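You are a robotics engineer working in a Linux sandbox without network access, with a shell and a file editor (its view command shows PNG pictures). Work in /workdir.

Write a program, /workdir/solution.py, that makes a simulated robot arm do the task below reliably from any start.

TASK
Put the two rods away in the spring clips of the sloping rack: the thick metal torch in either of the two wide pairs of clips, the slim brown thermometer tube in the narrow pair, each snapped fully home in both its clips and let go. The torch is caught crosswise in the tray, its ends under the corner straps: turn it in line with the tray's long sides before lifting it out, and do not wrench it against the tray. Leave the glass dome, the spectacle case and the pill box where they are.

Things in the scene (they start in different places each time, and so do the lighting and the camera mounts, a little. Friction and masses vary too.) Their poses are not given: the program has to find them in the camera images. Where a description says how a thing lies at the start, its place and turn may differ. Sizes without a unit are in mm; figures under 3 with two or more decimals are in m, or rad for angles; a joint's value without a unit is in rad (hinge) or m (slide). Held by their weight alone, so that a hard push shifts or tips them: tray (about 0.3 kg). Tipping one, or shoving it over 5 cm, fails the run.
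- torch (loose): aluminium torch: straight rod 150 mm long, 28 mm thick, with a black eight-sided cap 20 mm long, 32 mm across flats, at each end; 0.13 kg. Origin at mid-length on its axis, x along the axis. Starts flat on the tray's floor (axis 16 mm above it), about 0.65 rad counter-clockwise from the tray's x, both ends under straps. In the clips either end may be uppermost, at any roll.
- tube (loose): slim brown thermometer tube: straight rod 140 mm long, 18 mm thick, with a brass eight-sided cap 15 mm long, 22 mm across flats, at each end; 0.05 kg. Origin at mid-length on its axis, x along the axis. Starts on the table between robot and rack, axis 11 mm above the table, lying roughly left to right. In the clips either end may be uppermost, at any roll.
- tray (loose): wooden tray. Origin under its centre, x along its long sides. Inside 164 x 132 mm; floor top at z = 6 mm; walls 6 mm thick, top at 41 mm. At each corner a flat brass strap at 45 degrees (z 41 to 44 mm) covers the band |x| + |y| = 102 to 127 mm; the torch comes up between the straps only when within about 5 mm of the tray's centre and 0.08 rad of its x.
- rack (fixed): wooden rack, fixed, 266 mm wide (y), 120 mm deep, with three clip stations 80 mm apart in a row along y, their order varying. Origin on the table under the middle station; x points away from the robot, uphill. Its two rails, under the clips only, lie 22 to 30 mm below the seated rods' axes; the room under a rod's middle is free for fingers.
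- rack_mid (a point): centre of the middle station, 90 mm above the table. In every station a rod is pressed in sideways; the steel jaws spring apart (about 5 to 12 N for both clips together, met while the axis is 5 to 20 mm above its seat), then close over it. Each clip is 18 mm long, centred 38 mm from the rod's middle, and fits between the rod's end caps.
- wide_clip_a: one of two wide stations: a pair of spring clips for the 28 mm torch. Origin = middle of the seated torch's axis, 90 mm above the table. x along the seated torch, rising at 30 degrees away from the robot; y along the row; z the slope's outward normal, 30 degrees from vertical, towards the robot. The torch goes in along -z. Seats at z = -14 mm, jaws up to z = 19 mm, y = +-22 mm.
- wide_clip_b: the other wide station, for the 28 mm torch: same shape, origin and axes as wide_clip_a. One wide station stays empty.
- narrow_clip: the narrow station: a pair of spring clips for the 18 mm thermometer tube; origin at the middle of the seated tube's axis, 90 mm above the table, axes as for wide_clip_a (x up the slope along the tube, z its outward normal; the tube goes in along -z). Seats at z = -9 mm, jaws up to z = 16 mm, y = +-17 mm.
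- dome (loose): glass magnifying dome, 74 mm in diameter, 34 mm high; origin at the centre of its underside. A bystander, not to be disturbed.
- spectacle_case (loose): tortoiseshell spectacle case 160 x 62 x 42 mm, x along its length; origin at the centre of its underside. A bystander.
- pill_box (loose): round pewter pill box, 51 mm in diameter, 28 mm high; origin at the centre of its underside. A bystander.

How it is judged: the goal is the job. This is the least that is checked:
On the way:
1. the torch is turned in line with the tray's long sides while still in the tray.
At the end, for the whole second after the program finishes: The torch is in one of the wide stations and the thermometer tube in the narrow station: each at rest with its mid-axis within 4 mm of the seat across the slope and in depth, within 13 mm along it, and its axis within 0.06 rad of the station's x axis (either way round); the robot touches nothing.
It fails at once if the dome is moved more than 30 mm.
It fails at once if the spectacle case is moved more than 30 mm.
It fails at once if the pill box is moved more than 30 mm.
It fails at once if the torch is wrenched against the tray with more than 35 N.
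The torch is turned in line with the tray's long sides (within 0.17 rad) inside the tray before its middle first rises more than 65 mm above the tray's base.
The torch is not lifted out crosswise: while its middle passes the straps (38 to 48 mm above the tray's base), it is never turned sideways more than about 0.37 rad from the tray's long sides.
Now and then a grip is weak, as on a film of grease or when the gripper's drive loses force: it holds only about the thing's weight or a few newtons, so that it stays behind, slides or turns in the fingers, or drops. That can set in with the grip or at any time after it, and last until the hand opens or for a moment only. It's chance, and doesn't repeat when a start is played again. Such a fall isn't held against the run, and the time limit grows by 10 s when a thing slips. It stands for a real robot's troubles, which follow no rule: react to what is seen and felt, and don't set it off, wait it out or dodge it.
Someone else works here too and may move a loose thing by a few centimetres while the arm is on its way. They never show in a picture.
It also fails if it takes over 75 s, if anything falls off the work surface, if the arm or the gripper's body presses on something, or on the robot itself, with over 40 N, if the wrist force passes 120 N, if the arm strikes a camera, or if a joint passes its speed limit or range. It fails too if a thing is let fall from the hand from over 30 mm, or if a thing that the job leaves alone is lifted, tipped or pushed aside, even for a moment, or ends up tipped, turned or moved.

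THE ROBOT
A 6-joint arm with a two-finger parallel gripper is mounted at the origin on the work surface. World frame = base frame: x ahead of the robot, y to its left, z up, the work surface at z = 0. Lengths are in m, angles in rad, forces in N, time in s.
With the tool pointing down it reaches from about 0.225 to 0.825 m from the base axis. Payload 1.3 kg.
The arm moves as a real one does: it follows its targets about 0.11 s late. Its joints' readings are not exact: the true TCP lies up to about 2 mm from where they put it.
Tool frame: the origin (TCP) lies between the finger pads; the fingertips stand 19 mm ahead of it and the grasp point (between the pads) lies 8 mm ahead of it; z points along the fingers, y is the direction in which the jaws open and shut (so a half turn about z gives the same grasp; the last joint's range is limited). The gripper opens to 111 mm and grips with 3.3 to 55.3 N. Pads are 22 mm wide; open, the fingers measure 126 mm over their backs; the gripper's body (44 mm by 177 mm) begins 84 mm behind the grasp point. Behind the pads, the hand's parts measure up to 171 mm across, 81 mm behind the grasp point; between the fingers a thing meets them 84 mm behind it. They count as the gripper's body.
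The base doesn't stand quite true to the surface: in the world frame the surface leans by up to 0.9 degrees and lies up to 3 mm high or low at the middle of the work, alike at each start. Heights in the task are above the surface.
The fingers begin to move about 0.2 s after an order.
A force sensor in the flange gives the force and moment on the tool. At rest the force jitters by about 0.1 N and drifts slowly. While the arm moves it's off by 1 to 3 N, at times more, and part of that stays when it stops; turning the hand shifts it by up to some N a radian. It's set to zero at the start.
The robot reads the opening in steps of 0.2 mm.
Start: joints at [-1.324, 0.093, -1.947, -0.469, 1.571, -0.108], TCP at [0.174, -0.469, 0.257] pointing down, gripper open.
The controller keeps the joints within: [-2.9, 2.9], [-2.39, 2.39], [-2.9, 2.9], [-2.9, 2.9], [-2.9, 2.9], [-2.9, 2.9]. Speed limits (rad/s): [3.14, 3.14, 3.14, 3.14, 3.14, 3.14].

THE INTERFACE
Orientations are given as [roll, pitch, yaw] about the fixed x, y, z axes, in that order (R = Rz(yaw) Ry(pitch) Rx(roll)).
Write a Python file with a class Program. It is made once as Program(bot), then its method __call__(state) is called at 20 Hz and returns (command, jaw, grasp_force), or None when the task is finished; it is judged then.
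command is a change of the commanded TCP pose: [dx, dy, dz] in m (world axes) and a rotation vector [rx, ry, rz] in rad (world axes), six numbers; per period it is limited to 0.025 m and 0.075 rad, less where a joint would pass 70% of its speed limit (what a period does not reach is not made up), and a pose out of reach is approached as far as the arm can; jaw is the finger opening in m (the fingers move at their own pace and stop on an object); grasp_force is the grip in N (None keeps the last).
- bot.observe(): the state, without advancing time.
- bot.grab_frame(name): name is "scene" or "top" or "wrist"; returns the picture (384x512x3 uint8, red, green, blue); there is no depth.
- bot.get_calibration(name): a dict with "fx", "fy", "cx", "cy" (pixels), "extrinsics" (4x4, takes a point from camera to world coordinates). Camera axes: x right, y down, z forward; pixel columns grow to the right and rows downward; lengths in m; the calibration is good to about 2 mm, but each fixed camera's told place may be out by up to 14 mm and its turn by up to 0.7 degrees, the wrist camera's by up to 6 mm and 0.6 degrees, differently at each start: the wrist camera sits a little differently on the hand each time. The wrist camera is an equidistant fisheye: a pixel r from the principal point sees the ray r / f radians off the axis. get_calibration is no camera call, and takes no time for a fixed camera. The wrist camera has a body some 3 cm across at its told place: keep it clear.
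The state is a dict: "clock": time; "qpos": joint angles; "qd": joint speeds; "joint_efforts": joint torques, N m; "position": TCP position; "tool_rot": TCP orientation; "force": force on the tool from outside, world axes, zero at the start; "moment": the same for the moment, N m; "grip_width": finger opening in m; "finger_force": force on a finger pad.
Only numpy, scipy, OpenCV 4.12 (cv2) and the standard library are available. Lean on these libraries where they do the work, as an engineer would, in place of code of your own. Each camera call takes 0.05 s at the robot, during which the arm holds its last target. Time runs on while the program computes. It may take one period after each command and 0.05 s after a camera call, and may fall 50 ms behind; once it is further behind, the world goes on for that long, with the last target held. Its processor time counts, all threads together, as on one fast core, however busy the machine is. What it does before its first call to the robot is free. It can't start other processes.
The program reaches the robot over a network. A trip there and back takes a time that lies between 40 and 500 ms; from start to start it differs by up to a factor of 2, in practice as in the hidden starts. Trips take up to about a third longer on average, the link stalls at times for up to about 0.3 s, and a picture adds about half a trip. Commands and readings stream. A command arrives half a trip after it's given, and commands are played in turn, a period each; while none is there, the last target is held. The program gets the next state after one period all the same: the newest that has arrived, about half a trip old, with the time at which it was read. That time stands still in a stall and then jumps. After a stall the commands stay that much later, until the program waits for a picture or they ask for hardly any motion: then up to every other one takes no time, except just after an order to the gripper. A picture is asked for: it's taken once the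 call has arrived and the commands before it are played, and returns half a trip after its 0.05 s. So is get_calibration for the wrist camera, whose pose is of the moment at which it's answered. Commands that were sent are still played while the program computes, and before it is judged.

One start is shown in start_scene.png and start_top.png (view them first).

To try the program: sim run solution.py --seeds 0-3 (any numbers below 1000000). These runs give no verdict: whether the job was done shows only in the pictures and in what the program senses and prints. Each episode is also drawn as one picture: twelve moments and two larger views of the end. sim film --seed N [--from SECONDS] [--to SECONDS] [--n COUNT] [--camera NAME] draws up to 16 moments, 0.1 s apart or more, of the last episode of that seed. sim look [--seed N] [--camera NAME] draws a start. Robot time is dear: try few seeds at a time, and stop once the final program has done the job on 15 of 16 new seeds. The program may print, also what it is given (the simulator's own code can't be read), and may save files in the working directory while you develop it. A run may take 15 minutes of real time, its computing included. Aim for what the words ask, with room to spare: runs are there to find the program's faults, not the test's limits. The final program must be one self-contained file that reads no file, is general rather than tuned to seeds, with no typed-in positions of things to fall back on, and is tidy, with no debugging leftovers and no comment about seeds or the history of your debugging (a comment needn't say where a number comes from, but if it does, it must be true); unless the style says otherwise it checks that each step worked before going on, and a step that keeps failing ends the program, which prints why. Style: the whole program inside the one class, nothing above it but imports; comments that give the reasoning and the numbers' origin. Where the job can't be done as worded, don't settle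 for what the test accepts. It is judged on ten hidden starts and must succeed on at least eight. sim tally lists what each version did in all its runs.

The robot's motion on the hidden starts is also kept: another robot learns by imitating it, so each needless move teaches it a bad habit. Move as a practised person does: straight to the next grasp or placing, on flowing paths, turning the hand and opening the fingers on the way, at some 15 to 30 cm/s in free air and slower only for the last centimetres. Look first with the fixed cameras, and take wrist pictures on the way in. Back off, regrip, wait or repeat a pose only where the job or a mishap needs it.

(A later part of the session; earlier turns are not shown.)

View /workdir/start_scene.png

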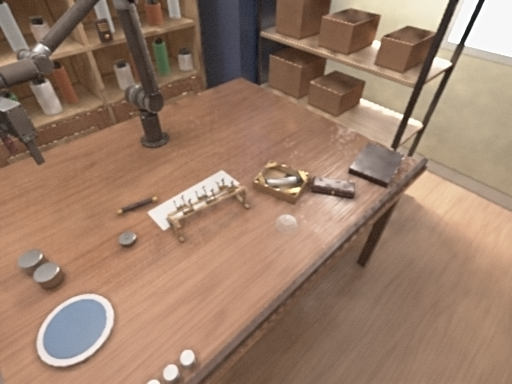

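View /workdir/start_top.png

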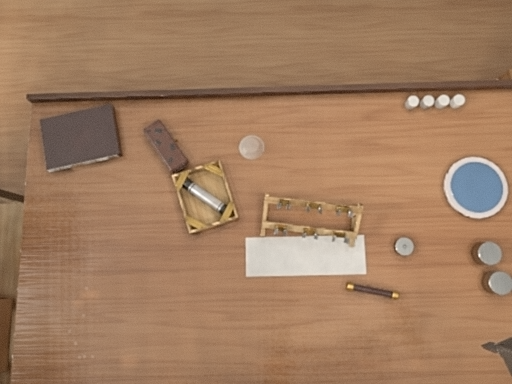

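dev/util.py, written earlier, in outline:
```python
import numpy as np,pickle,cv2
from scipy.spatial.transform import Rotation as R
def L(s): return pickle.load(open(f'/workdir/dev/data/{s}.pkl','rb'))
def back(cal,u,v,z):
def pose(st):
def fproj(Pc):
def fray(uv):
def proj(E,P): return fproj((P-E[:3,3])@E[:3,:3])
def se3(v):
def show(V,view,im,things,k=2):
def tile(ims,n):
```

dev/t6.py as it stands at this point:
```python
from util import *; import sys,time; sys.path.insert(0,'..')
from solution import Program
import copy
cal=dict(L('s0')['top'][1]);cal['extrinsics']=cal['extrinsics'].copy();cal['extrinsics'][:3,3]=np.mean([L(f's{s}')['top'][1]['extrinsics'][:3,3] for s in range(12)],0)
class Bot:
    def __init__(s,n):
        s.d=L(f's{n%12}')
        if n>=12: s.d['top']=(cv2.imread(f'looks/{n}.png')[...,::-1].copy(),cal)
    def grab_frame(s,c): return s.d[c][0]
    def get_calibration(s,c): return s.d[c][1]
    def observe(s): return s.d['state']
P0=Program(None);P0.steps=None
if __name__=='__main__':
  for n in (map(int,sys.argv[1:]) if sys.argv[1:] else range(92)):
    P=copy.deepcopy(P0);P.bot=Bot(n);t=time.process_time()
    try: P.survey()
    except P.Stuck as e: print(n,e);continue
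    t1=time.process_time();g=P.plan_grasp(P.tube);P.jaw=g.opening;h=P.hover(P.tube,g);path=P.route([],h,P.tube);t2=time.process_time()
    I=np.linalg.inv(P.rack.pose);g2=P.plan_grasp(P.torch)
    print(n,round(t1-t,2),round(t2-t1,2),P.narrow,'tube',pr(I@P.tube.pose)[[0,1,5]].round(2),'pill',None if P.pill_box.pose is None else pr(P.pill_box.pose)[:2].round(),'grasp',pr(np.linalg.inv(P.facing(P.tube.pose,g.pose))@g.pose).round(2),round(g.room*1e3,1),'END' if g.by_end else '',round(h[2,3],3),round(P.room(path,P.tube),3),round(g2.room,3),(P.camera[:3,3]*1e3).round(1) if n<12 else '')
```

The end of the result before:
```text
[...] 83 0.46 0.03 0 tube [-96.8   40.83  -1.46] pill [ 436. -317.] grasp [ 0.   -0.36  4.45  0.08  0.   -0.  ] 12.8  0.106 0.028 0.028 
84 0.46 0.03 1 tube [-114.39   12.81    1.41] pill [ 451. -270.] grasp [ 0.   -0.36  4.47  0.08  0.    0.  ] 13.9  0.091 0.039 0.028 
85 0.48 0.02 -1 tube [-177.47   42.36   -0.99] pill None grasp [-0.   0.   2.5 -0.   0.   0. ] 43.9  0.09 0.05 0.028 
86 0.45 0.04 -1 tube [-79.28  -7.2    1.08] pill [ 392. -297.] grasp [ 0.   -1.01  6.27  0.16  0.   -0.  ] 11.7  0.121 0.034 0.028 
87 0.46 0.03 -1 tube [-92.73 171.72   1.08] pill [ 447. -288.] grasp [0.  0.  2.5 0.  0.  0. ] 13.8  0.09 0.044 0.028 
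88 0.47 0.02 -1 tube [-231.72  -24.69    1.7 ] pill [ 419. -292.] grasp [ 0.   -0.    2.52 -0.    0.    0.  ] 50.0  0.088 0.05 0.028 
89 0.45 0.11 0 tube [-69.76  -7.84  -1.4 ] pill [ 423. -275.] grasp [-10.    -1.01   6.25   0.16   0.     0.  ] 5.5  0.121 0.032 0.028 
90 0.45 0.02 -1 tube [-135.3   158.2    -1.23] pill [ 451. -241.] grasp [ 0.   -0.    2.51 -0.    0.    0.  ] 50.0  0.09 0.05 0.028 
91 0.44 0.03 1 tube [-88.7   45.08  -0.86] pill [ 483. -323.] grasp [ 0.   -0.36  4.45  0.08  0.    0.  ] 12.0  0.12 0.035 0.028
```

```bash
cd /workdir; cat > dev/tail.py <<'E'


import pickle as _pk, os as _os
_Base = Program
def _n(T): return np.r_[T[:3,3]*1e3, Rotation.from_matrix(T[:3,:3]).as_euler('xyz')].round(3).tolist()
def _f(T):
    a=_n(T); return '(%.1f %.1f %.1f | %.3f %.3f %.3f)'%tuple(a)
class Program(_Base):
    def __init__(s,bot):
        s.log=[];s.pics=[];s.sc=[];super().__init__(bot)
    def __call__(s,state):
        r=super().__call__(state); s.log.append((state,s.goal,s.jaw))
        if r is None:
            name='%d_%d'%(round(s.rack.pose[0,3]*100),round(-s.rack.pose[1,3]*100))
            _pk.dump(dict(log=s.log,pics=s.pics),open('/workdir/dev/data/run_%s.pkl'%name,'wb'));print('saved',name)
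        return r
    def p(s,*a): print('%.2f'%s.state['clock'],*a)
    def wrist_view(s,image,pose,hand):
        s.pics.append(dict(im=image,pose=pose,state=s.state,cam=getattr(s,'camera',None),narrow=s.narrow,in_hand=None if s.held is None else s.held.in_hand.copy(),things={t.name:t.pose for t in (s.rack,s.tray,s.tube,s.torch)}));s.sc=[];return super().wrist_view(image,pose,hand)
    def best_fit(s,*a,**k):
        r=super().best_fit(*a,**k);s.sc.append(round(r[1],2));return r
    def fit(s,*a,**k):
        r=super().fit(*a,**k);s.last=getattr(s,'last',[])[-3:]+[round(r[1],2)];return r
    def survey(s):
        super().survey();s.p('survey rack',_f(s.rack.pose),s.narrow,'tube',_f(s.tube.pose),'tray',_f(s.tray.pose),s.sc)
    def see_from_hover(s,v,rod):
        try: super().see_from_hover(v,rod)
        finally: s.p('hover#%d'%(len(s.pics)-1),rod.name,_f(rod.pose),s.sc,'rack' if rod is s.tube else 'tray',_f((s.rack if rod is s.tube else s.tray).pose))
    def close_on(s,rod):
        yield from super().close_on(rod);s.p('closed',round(s.state['grip_width'],4),round(s.state['finger_force'],1),_f(rod.in_hand))
    def turn_in_tray(s):
        t=s.tray.pose
        yield from super().turn_in_tray();s.p('turned',_f(np.linalg.inv(s.tray.pose)@s.torch.pose),'tray moved',_f(np.linalg.inv(t)@s.tray.pose),s.last)
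    def see_in_hand(s,v,rod):
        super().see_in_hand(v,rod);s.p('inhand#%d'%(len(s.pics)-1),_f(rod.in_hand),s.last[-2:],s.sc)
    def see_rack(s,v,o):
        r=super().see_rack(v,o)
        if s.held or not r: s.p('rack',r,_f(s.rack.pose),s.last[-3:],{k:round(x,2) for k,x in s.votes.items()})
        return r
    def press(s,rod):
        f=s.state['force'];r=yield from super().press(rod);S=s.station(rod)
        s.p('press',r,((s.state['force']-f)@S[:3,:3]).round(1),'goal z %.1f'%(1e3*(np.linalg.inv(S)@s.goal@rod.in_hand)[2,3]),_f(np.linalg.inv(S)@s.hand()@rod.in_hand));return r
    def see_in_clips(s,v,rod):
        try: return super().see_in_clips(v,rod)
        finally: s.p('clips#%d'%(len(s.pics)-1),_f(np.linalg.inv(s.station(rod))@rod.pose),s.sc)
    def find_again(s,rod):
        s.p('lost at',_f(s.hand()));r=yield from super().find_again(rod);s.p('again#%d'%(len(s.pics)-1),_f(rod.pose),s.sc);return r
E
cat > dev/go.sh <<'E'
cd /workdir; cat solution.py dev/tail.py $2 > dev/dbg.py; sim run dev/dbg.py --seeds $1
E
bash dev/go.sh 0
```

```text
seed 0: ran (25.36 s, 0.97 s of it while the program computed)
  peaks (forces smoothed over 0.04 s; joint_speed as a share of its limit): {'wrist_N': 19.74, 'joint_speed': 0.28}
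  printed:
    0.49 survey rack (635.5 -239.0 0.3 | 0.013 -0.006 -0.136) -1 tube (520.6 -72.2 12.4 | 0.003 -0.014 0.755) tray (410.0 308.2 5.0 | 0.014 -0.004 -0.321) [0.83, 0.44, 0.45, 0.74, 0.44]
    3.73 hover#1 tube (510.8 -73.9 12.0 | 0.000 -0.014 0.743) [0.47, 0.55, 0.55] rack (627.1 -237.3 0.2 | 0.014 -0.007 -0.131)
    5.61 closed 0.0172 35.0 (-0.0 0.0 -2.9 | 0.000 0.000 0.000)
    7.83 inhand#2 (-0.4 0.1 -3.0 | 0.000 -0.001 -0.003) [0.63, 0.69] []
    7.83 rack True (629.8 -236.4 -0.4 | 0.013 -0.006 -0.131) [0.38, 0.32, 0.34] {-1: 2.19, 0: 1.98, 1: 2.01}
    10.22 press True [-4.5  3.2 19.5] goal z -6.0 (4.2 -2.8 0.4 | -0.003 -0.016 -0.001)
    10.78 clips#3 (-10.0 1.3 -4.9 | 0.000 0.009 0.002) [0.62]
    14.43 hover#4 torch (397.6 299.5 26.5 | 0.000 -0.012 0.372) [0.55, 0.62, 0.62] tray (396.2 299.4 4.7 | 0.014 -0.004 -0.292)
    16.31 closed 0.0273 35.0 (-0.0 0.0 0.0 | 0.000 0.000 0.000)
    18.03 turned (0.8 -0.0 22.5 | -0.003 -0.004 0.006) tray moved (0.5 -0.5 -0.3 | 0.001 0.000 -0.003) [0.48, 0.61, 0.54, 0.55]
    21.11 inhand#7 (0.2 0.3 3.1 | -0.000 0.001 0.000) [0.46, 0.53] []
    21.11 rack True (628.2 -237.6 0.1 | 0.012 -0.006 -0.135) [0.42, 0.38, 0.4] {-1: 3.02, 0: 2.74, 1: 2.82}
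    22.48 press True [-4.   2.2 15.5] goal z -2.0 (3.8 -0.6 2.6 | -0.004 -0.013 0.001)
    23.04 clips#8 (-10.8 0.1 -0.1 | 0.000 -0.003 -0.004) [0.46]
    Both rods are seated in their clips.
    saved 63_24
seed 0 drawn, picture: /workdir/pics/film_15_0.png
1 run
```

View /workdir/pics/film_15_0.png

```bash
cd /workdir/dev; cat > sheet.py <<'E'
from util import *; import sys
d=L('run_'+sys.argv[1]);idx=[int(a) for a in sys.argv[2:]] or range(1,len(d['pics']))
o=[]
for i in idx:
    im=d['pics'][i]['im'][...,::-1].copy();cv2.putText(im,'%d t=%.1f'%(i,d['pics'][i]['state']['clock']),(5,375),0,.6,(255,255,255));o.append(im)
cv2.imwrite('m.png',tile(o,3))
E
python3 sheet.py 63_24; python3 - <<'E'
from util import *
from t6 import P0
d=L('run_63_24')
for t0,t1,rod,slot in ((7.7,11.2,'tube',-1),(21.0,23.3,'torch',1)):
    S=[p for p in d['pics'] if p['state']['clock']>t0+1][0]['things']['rack']@P0.station_frame(slot);f0=None
    for st,g,j in d['log']:
        if t0<st['clock']<t1:
            if f0 is None:f0=st['force']
            h=pose(st)@P0.tool_to_hand
            print(round(st['clock'],2),pr(np.linalg.inv(S)@g)[:3].round(1),pr(np.linalg.inv(S)@h).round(3)[[0,1,2,4]],((st['force']-f0)@S[:3,:3]).round(1),st['moment'].round(2),st['grip_width'])
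E
```

View /workdir/dev/m.png

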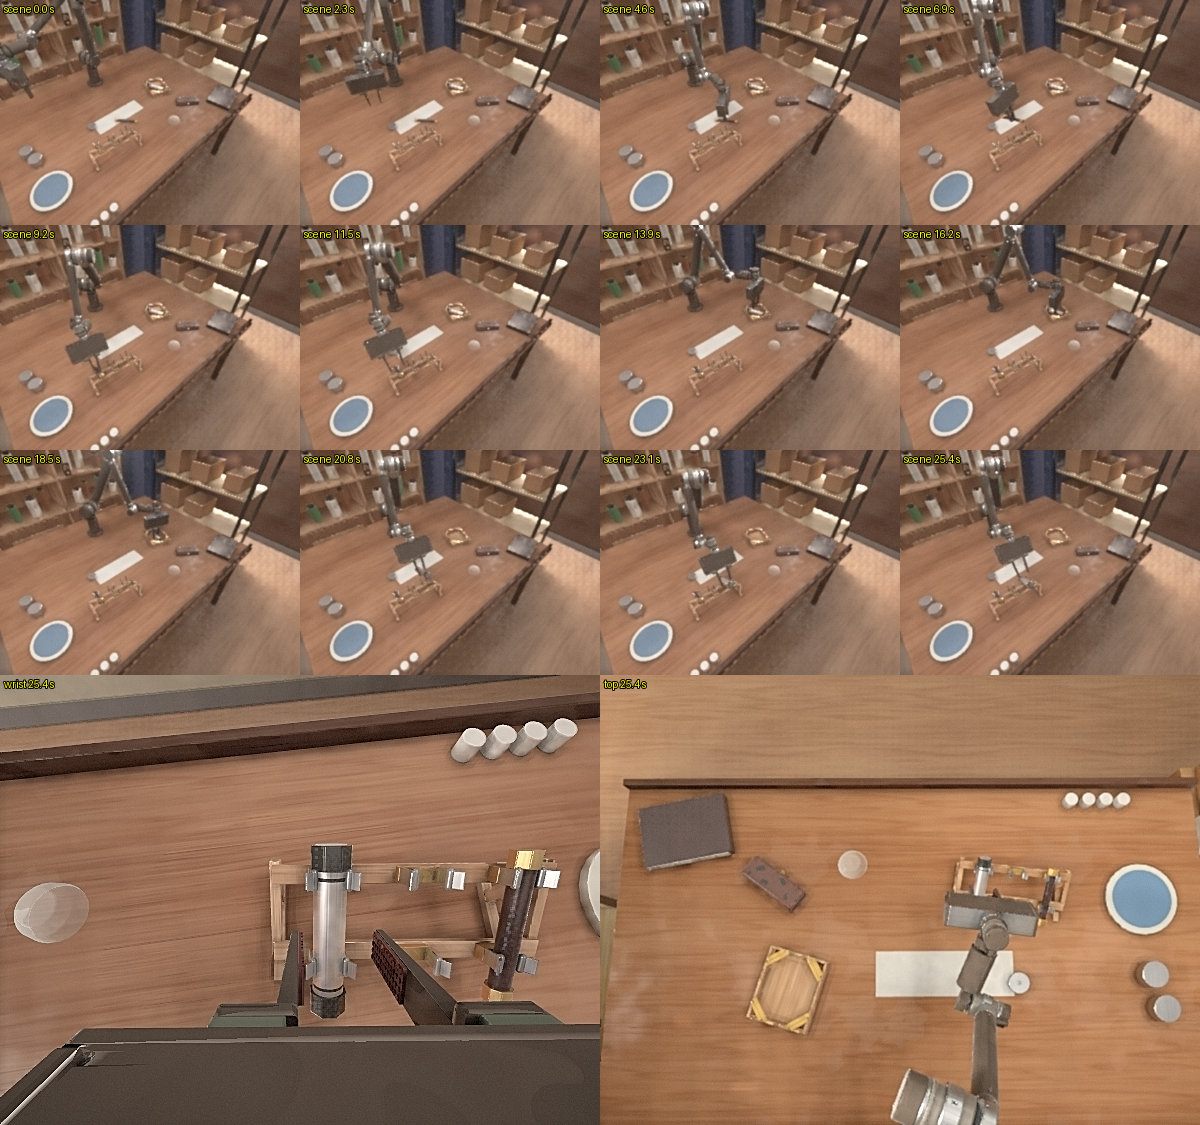

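```text
7.92 [-1.5 -1.1 56.8] [-2.741 -2.071 60.611  0.002] [0. 0. 0.] [-0.04  0.57 -0.02] 0.01717
7.97 [-0.9 -0.8 52.2] [-2.578 -1.83  60.492  0.001] [-0.1 -0.2 -0.1] [-0.05  0.58 -0.03] 0.01717
8.02 [-0.3 -0.5 45.8] [-2.311 -1.295 60.336  0.001] [-0.1 -0.5 -0. ] [-0.03  0.58 -0.02] 0.01717
8.07 [ 0.2 -0.2 39.2] [-1.839 -0.492 59.992  0.   ] [ 0.   0.7 -0.2] [-0.01  0.57  0.01] 0.01717
8.12 [ 0.4 -0.1 33.6] [-1.448 -0.89  59.233 -0.001] [-0.4 -0.   0.7] [-0.05  0.59 -0.02] 0.01717
8.17 [ 0.4 -0.1 29.4] [-1.016 -1.452 57.532 -0.002] [-0.5 -0.2  1. ] [-0.03  0.57 -0.01] 0.01717
8.22 [ 0.4 -0.1 26.3] [-0.495 -2.078 52.845 -0.002] [-0.1 -0.1  1.3] [-0.04  0.58 -0.  ] 0.01717
8.28 [ 0.4 -0.1 23.8] [-0.454 -2.026 46.916 -0.   ] [ 0.2 -0.2  0.1] [-0.05  0.57 -0.01] 0.01717
8.32 [ 0.4 -0.1 21.3] [-0.589 -1.334 40.455  0.002] [ 0.4 -1.5  0.2] [-0.05  0.56 -0.01] 0.01717
8.38 [ 0.4 -0.1 18.8] [-0.592 -0.269 34.639  0.003] [-0.5 -1.  -0.5] [-0.05  0.6  -0.02] 0.01717
8.43 [ 0.4 -0.1 16.3] [-0.246  1.181 30.024  0.003] [ 0.1 -0.  -0.2] [-0.01  0.56  0.02] 0.01717
8.47 [ 0.4 -0.1 13.8] [ 0.004  1.223 26.784  0.003] [-0.1 -0.2  0.1] [-0.04  0.58  0.  ] 0.01717
8.52 [ 0.4 -0.1 11.3] [ 0.123  0.525 24.685  0.002] [-0.5 -0.1  0.1] [-0.06  0.56 -0.03] 0.01717
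8.57 [ 0.4 -0.1  8.8] [ 0.347  0.305 22.252  0.002] [-0.  -0.2 -0.4] [-0.03  0.57 -0.01] 0.01717
8.62 [ 0.4 -0.1  6.3] [ 0.573  0.41  19.831  0.001] [-0.4 -0.   1. ] [-0.08  0.58 -0.03] 0.01717
8.68 [ 0.4 -0.1  4. ] [ 1.168 -1.487 18.024 -0.001] [ 0.2 -1.   1.1] [-0.16  0.55 -0.1 ] 0.01717
8.72 [ 0.4 -0.1  2.2] [ 1.271 -2.332 16.582 -0.004] [-0.3  1.   5.4] [0.17 0.64 0.12] 0.01717
8.77 [ 0.4 -0.1  1.3] [ 2.006 -2.51  14.924 -0.008] [0.  1.1 4.7] [0.16 0.63 0.12] 0.01717
8.82 [ 0.4 -0.1  1. ] [ 2.087 -2.318 11.857 -0.008] [-0.1  0.7  2.8] [0.08 0.48 0.06] 0.01717
8.87 [ 0.4 -0.1  1. ] [ 1.184 -2.186  8.894 -0.004] [0.4 0.2 0.4] [0.   0.37 0.04] 0.01717
8.93 [ 0.4 -0.1  1. ] [-1.595 -1.535  3.884  0.009] [-0.1 -1.6 -1.6] [-0.32  0.55 -0.19] 0.01717
8.97 [ 0.4 -0.1  1. ] [-1.012 -1.694  3.595  0.007] [-1.9 -2.1  2.3] [-0.27  0.88 -0.18] 0.01717
9.03 [ 0.4 -0.1  1. ] [ 0.506 -2.089  3.556 -0.001] [-1.6  1.1  6.1] [0.29 0.85 0.15] 0.01717
9.07 [ 0.4 -0.1  0.8] [ 0.592 -2.115  3.517 -0.004] [-2.7  1.4  8.5] [0.36 1.03 0.23] 0.01717
9.23 [ 0.4 -0.1  0.3] [ 1.176 -2.099  3.525 -0.003] [-2.3  1.4  8.8] [0.29 0.97 0.16] 0.01717
9.29 [ 0.4 -0.1 -0.4] [ 1.17  -2.104  3.52  -0.003] [-2.   1.7  8.5] [0.34 0.95 0.18] 0.01717
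9.34 [ 0.4 -0.1 -0.9] [ 1.162 -2.112  3.53  -0.003] [-2.1  1.7  8.7] [0.33 0.95 0.14] 0.01717
9.39 [ 0.4 -0.1 -1. ] [ 1.158 -2.105  3.511 -0.003] [-2.3  1.8  8.9] [0.33 0.97 0.16] 0.01717
9.44 [ 0.4 -0.1 -1. ] [ 1.214 -2.145  3.504 -0.003] [-2.7  2.  10.6] [0.39 1.06 0.19] 0.01717
9.49 [ 0.4 -0.1 -1. ] [ 1.63  -2.233  3.46  -0.005] [-3.   2.1 11.3] [0.43 1.11 0.22] 0.01717
9.54 [ 0.4 -0.1 -1. ] [ 2.146 -2.334  3.442 -0.007] [-3.3  2.3 12.4] [0.47 1.17 0.23] 0.01717
9.59 [ 0.4 -0.1 -1.2] [ 2.514 -2.445  3.42  -0.008] [-3.2  2.4 13.6] [0.48 1.22 0.24] 0.01717
9.76 [ 0.4 -0.1 -1.7] [ 2.742 -2.475  3.408 -0.009] [-3.8  2.3 14.3] [0.5  1.28 0.26] 0.01717
9.81 [ 0.4 -0.1 -2.4] [ 2.765 -2.49   3.441 -0.009] [-3.8  2.3 14.3] [0.52 1.28 0.26] 0.01717
9.86 [ 0.4 -0.1 -2.9] [ 2.756 -2.48   3.435 -0.009] [-4.   2.4 14.3] [0.52 1.29 0.26] 0.01717
9.91 [ 0.4 -0.1 -3. ] [ 2.749 -2.497  3.438 -0.009] [-3.8  2.3 14.2] [0.52 1.28 0.27] 0.01717
9.96 [ 0.4 -0.1 -3. ] [ 2.872 -2.528  3.402 -0.009] [-4.1  2.4 15.4] [0.53 1.31 0.26] 0.01717
10.01 [ 0.4 -0.1 -3. ] [ 3.466 -2.636  3.409 -0.011] [-4.4  2.7 16.2] [0.55 1.34 0.27] 0.01717
10.06 [ 0.4 -0.1 -3. ] [ 3.98  -2.744  3.36  -0.013] [-4.2  3.4 17.7] [0.59 1.42 0.29] 0.01717
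10.11 [ 0.4 -0.1 -3. ] [ 4.385 -2.819  3.337 -0.014] [-4.6  3.2 18.7] [0.62 1.43 0.3 ] 0.01717
10.27 [ 0.4 -0.1 -3. ] [ 4.643 -2.874  3.349 -0.015] [-4.8  3.5 19. ] [0.66 1.49 0.31] 0.01717
10.32 [ 0.4 -0.1 -3. ] [ 4.639 -2.885  3.351 -0.015] [-4.8  3.2 19. ] [0.66 1.49 0.33] 0.01717
10.37 [ 0.4 -0.1 -3. ] [ 4.641 -2.861  3.337 -0.015] [-4.8  3.3 19.2] [0.66 1.5  0.32] 0.01717
10.42 [ 0.4 -0.1 -3. ] [ 4.641 -2.878  3.353 -0.015] [-4.7  3.3 19.2] [0.64 1.49 0.32] 0.01717
10.46 [ 0.4 -0.1 -3. ] [ 4.644 -2.863  3.35  -0.015] [-4.6  3.2 19.2] [0.65 1.49 0.3 ] 0.01717
10.51 [ 0.4 -0.1 -3. ] [ 4.637 -2.878  3.341 -0.015] [-4.6  3.4 19.1] [0.66 1.49 0.31] 0.01717
10.57 [ 0.4 -0.1 -2.9] [ 4.25  -1.941  1.323 -0.012] [ 2.8 -0.5 -0. ] [-0.06  0.33  0.  ] 0.019796
10.92 [ 0.4 -0.1 -2.3] [ 1.801  2.71  -3.396  0.001] [ 0.6  0.1 -0.3] [-0.01  0.5   0.01] 0.037976
10.97 [ 0.4 -0.1 -0.7] [ 2.052  2.937 -3.235  0.   ] [0.3 0.4 0.2] [-0.02  0.5   0.  ] 0.037976
11.02 [ 0.4 -0.1  2.1] [ 2.148  3.395 -3.333  0.   ] [ 0.3 -0.3  0.3] [-0.04  0.53 -0.01] 0.037976
11.06 [ 0.4 -0.1  6.3] [ 2.089  3.911 -3.646  0.001] [ 0.4 -0.4 -0.1] [-0.07  0.54 -0.01] 0.037976
11.12 [ 0.5 -0.1 11.7] [ 2.088  3.722 -3.558  0.001] [-0.1 -0.7  0.2] [-0.06  0.53 -0.01] 0.037976
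11.17 [ 0.5 -0.1 18.1] [ 1.752  3.251 -3.58   0.002] [-0.5 -0.5  0.5] [-0.07  0.56 -0.02] 0.037976
21.21 [ 0.3  1.  51.2] [ 0.031  3.192 54.586  0.001] [0. 0. 0.] [-0.07  0.68 -0.03] 0.02727
21.26 [ 0.1  0.6 46.6] [ 0.152  3.451 54.538  0.001] [ 0.1 -0.2 -0.3] [-0.12  0.66 -0.08] 0.02727
21.31 [-0.   0.1 40.2] [ 0.427  4.308 54.542 -0.   ] [-0.6  1.5 -0.3] [0.05 0.63 0.05] 0.02727
21.36 [-0.1 -0.2 33.5] [ 0.45   3.302 54.443 -0.   ] [-0.2  0.7  0.3] [-0.06  0.65 -0.01] 0.02727
21.4 [-0.2 -0.3 27.8] [ 0.681  2.491 53.838 -0.001] [-0.2  0.7  0.1] [-0.08  0.66 -0.05] 0.02727
21.46 [-0.2 -0.3 23.5] [ 1.105  2.104 51.281 -0.003] [-0.6  0.9  0.5] [-0.03  0.64 -0.02] 0.02727
21.5 [-0.2 -0.3 20.4] [ 1.106  1.843 47.742 -0.003] [-0.2  1.2  0.2] [0.02 0.6  0.02] 0.02727
21.56 [-0.2 -0.3 17.8] [ 0.353  0.557 40.871 -0.002] [-0.8  1.  -0.3] [-0.02  0.64  0.  ] 0.02727
21.61 [-0.2 -0.3 15.3] [-0.517 -0.516 34.511  0.   ] [-0.5  1.  -0.5] [-0.04  0.65 -0.03] 0.02727
21.66 [-0.2 -0.3 12.8] [-1.077 -1.171 28.907  0.001] [-0.8  1.4 -0.8] [-0.01  0.65 -0.01] 0.02727
21.71 [-0.2 -0.3 10.3] [-1.23  -1.892 24.569  0.001] [-0.6  0.5 -0.6] [0.   0.65 0.  ] 0.02727
21.76 [-0.2 -0.3  7.8] [-1.055 -2.521 21.344  0.   ] [-0.3  1.   0.6] [ 0.01  0.67 -0.01] 0.02727
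21.81 [-0.2 -0.3  5.3] [ 0.008 -0.85  18.984 -0.003] [-0.2  1.8  1.6] [0.01 0.7  0.13] 0.02727
21.85 [-0.2 -0.3  2.8] [ 0.964 -1.256 17.813 -0.006] [-0.3  1.4  5.1] [0.1  0.82 0.09] 0.02727
21.91 [-0.2 -0.3  0.3] [ 2.114 -1.134 15.441 -0.009] [0.4 1.  5.5] [0.04 0.63 0.04] 0.02727
21.96 [-0.2 -0.3 -2. ] [ 2.052 -1.049 12.768 -0.008] [0.2 1.8 3.8] [0.02 0.57 0.05] 0.02727
22.01 [-0.2 -0.3 -3.8] [ 1.238 -1.027  9.569 -0.005] [0.6 1.5 2.1] [0.   0.52 0.05] 0.02727
22.06 [-0.2 -0.3 -4.8] [-0.177 -0.976  6.003 -0.001] [ 0.6  0.9 -0.3] [0.01 0.52 0.05] 0.02727
22.11 [-0.2 -0.3 -5.1] [-1.762 -0.997  2.414  0.004] [ 0.4  0.8 -2.3] [0.01 0.59 0.04] 0.02727
22.16 [-0.2 -0.3 -5.1] [-2.492 -0.833 -0.335  0.005] [-4.8  2.2  6.8] [0.22 1.21 0.14] 0.02727
22.21 [-0.2 -0.3 -5.1] [-0.225 -0.882 -0.377 -0.003] [-1.7  1.6  6.8] [0.15 0.94 0.12] 0.02727
22.25 [-0.2 -0.3 -5.1] [ 1.59  -0.919 -0.422 -0.008] [-2.9  1.5 11.4] [0.19 1.15 0.12] 0.02727
22.31 [-0.2 -0.3 -5.1] [ 2.868 -0.94  -0.483 -0.012] [-3.2  2.1 14.5] [0.24 1.27 0.12] 0.02727
22.36 [-0.2 -0.3 -5.1] [ 3.421 -0.943 -0.479 -0.013] [-3.5  2.3 15.4] [0.26 1.32 0.14] 0.02727
22.52 [-0.2 -0.3 -5.1] [ 3.613 -0.97  -0.501 -0.014] [-3.7  2.1 15.3] [0.28 1.36 0.14] 0.02727
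22.57 [-0.2 -0.3 -5.1] [ 3.637 -0.938 -0.479 -0.014] [-3.5  2.1 15.4] [0.28 1.36 0.14] 0.02727
22.62 [-0.2 -0.3 -5.1] [ 3.63  -0.948 -0.475 -0.014] [-3.5  2.1 15.3] [0.26 1.36 0.14] 0.02727
22.68 [-0.2 -0.3 -5.1] [ 3.623 -0.933 -0.487 -0.014] [-3.6  1.9 15.3] [0.28 1.35 0.13] 0.02727
22.73 [-0.2 -0.3 -5.1] [ 3.628 -0.957 -0.493 -0.014] [-3.8  2.1 15.2] [0.28 1.36 0.14] 0.02727
22.77 [-0.2 -0.3 -5.1] [ 3.633 -0.964 -0.481 -0.014] [-3.7  2.1 15.2] [0.27 1.35 0.13] 0.02727
22.82 [-0.2 -0.3 -5. ] [ 3.08  -1.006 -2.086 -0.01 ] [ 1.8  1.8 -0.8] [-0.03  0.43  0.01] 0.029896
23.15 [-0.2 -0.3 -4.4] [ 0.689 -0.777 -4.384 -0.003] [-0.1  0.8  0.4] [-0.03  0.57 -0.  ] 0.047874
23.19 [-0.2 -0.3 -2.9] [ 1.032 -0.86  -4.233 -0.004] [0.3 0.6 0.7] [-0.04  0.5  -0.01] 0.048076
23.25 [-0.2 -0.3 -0.1] [ 0.966 -0.895 -4.272 -0.004] [0.6 0.6 0.8] [-0.03  0.52  0.  ] 0.048076
```

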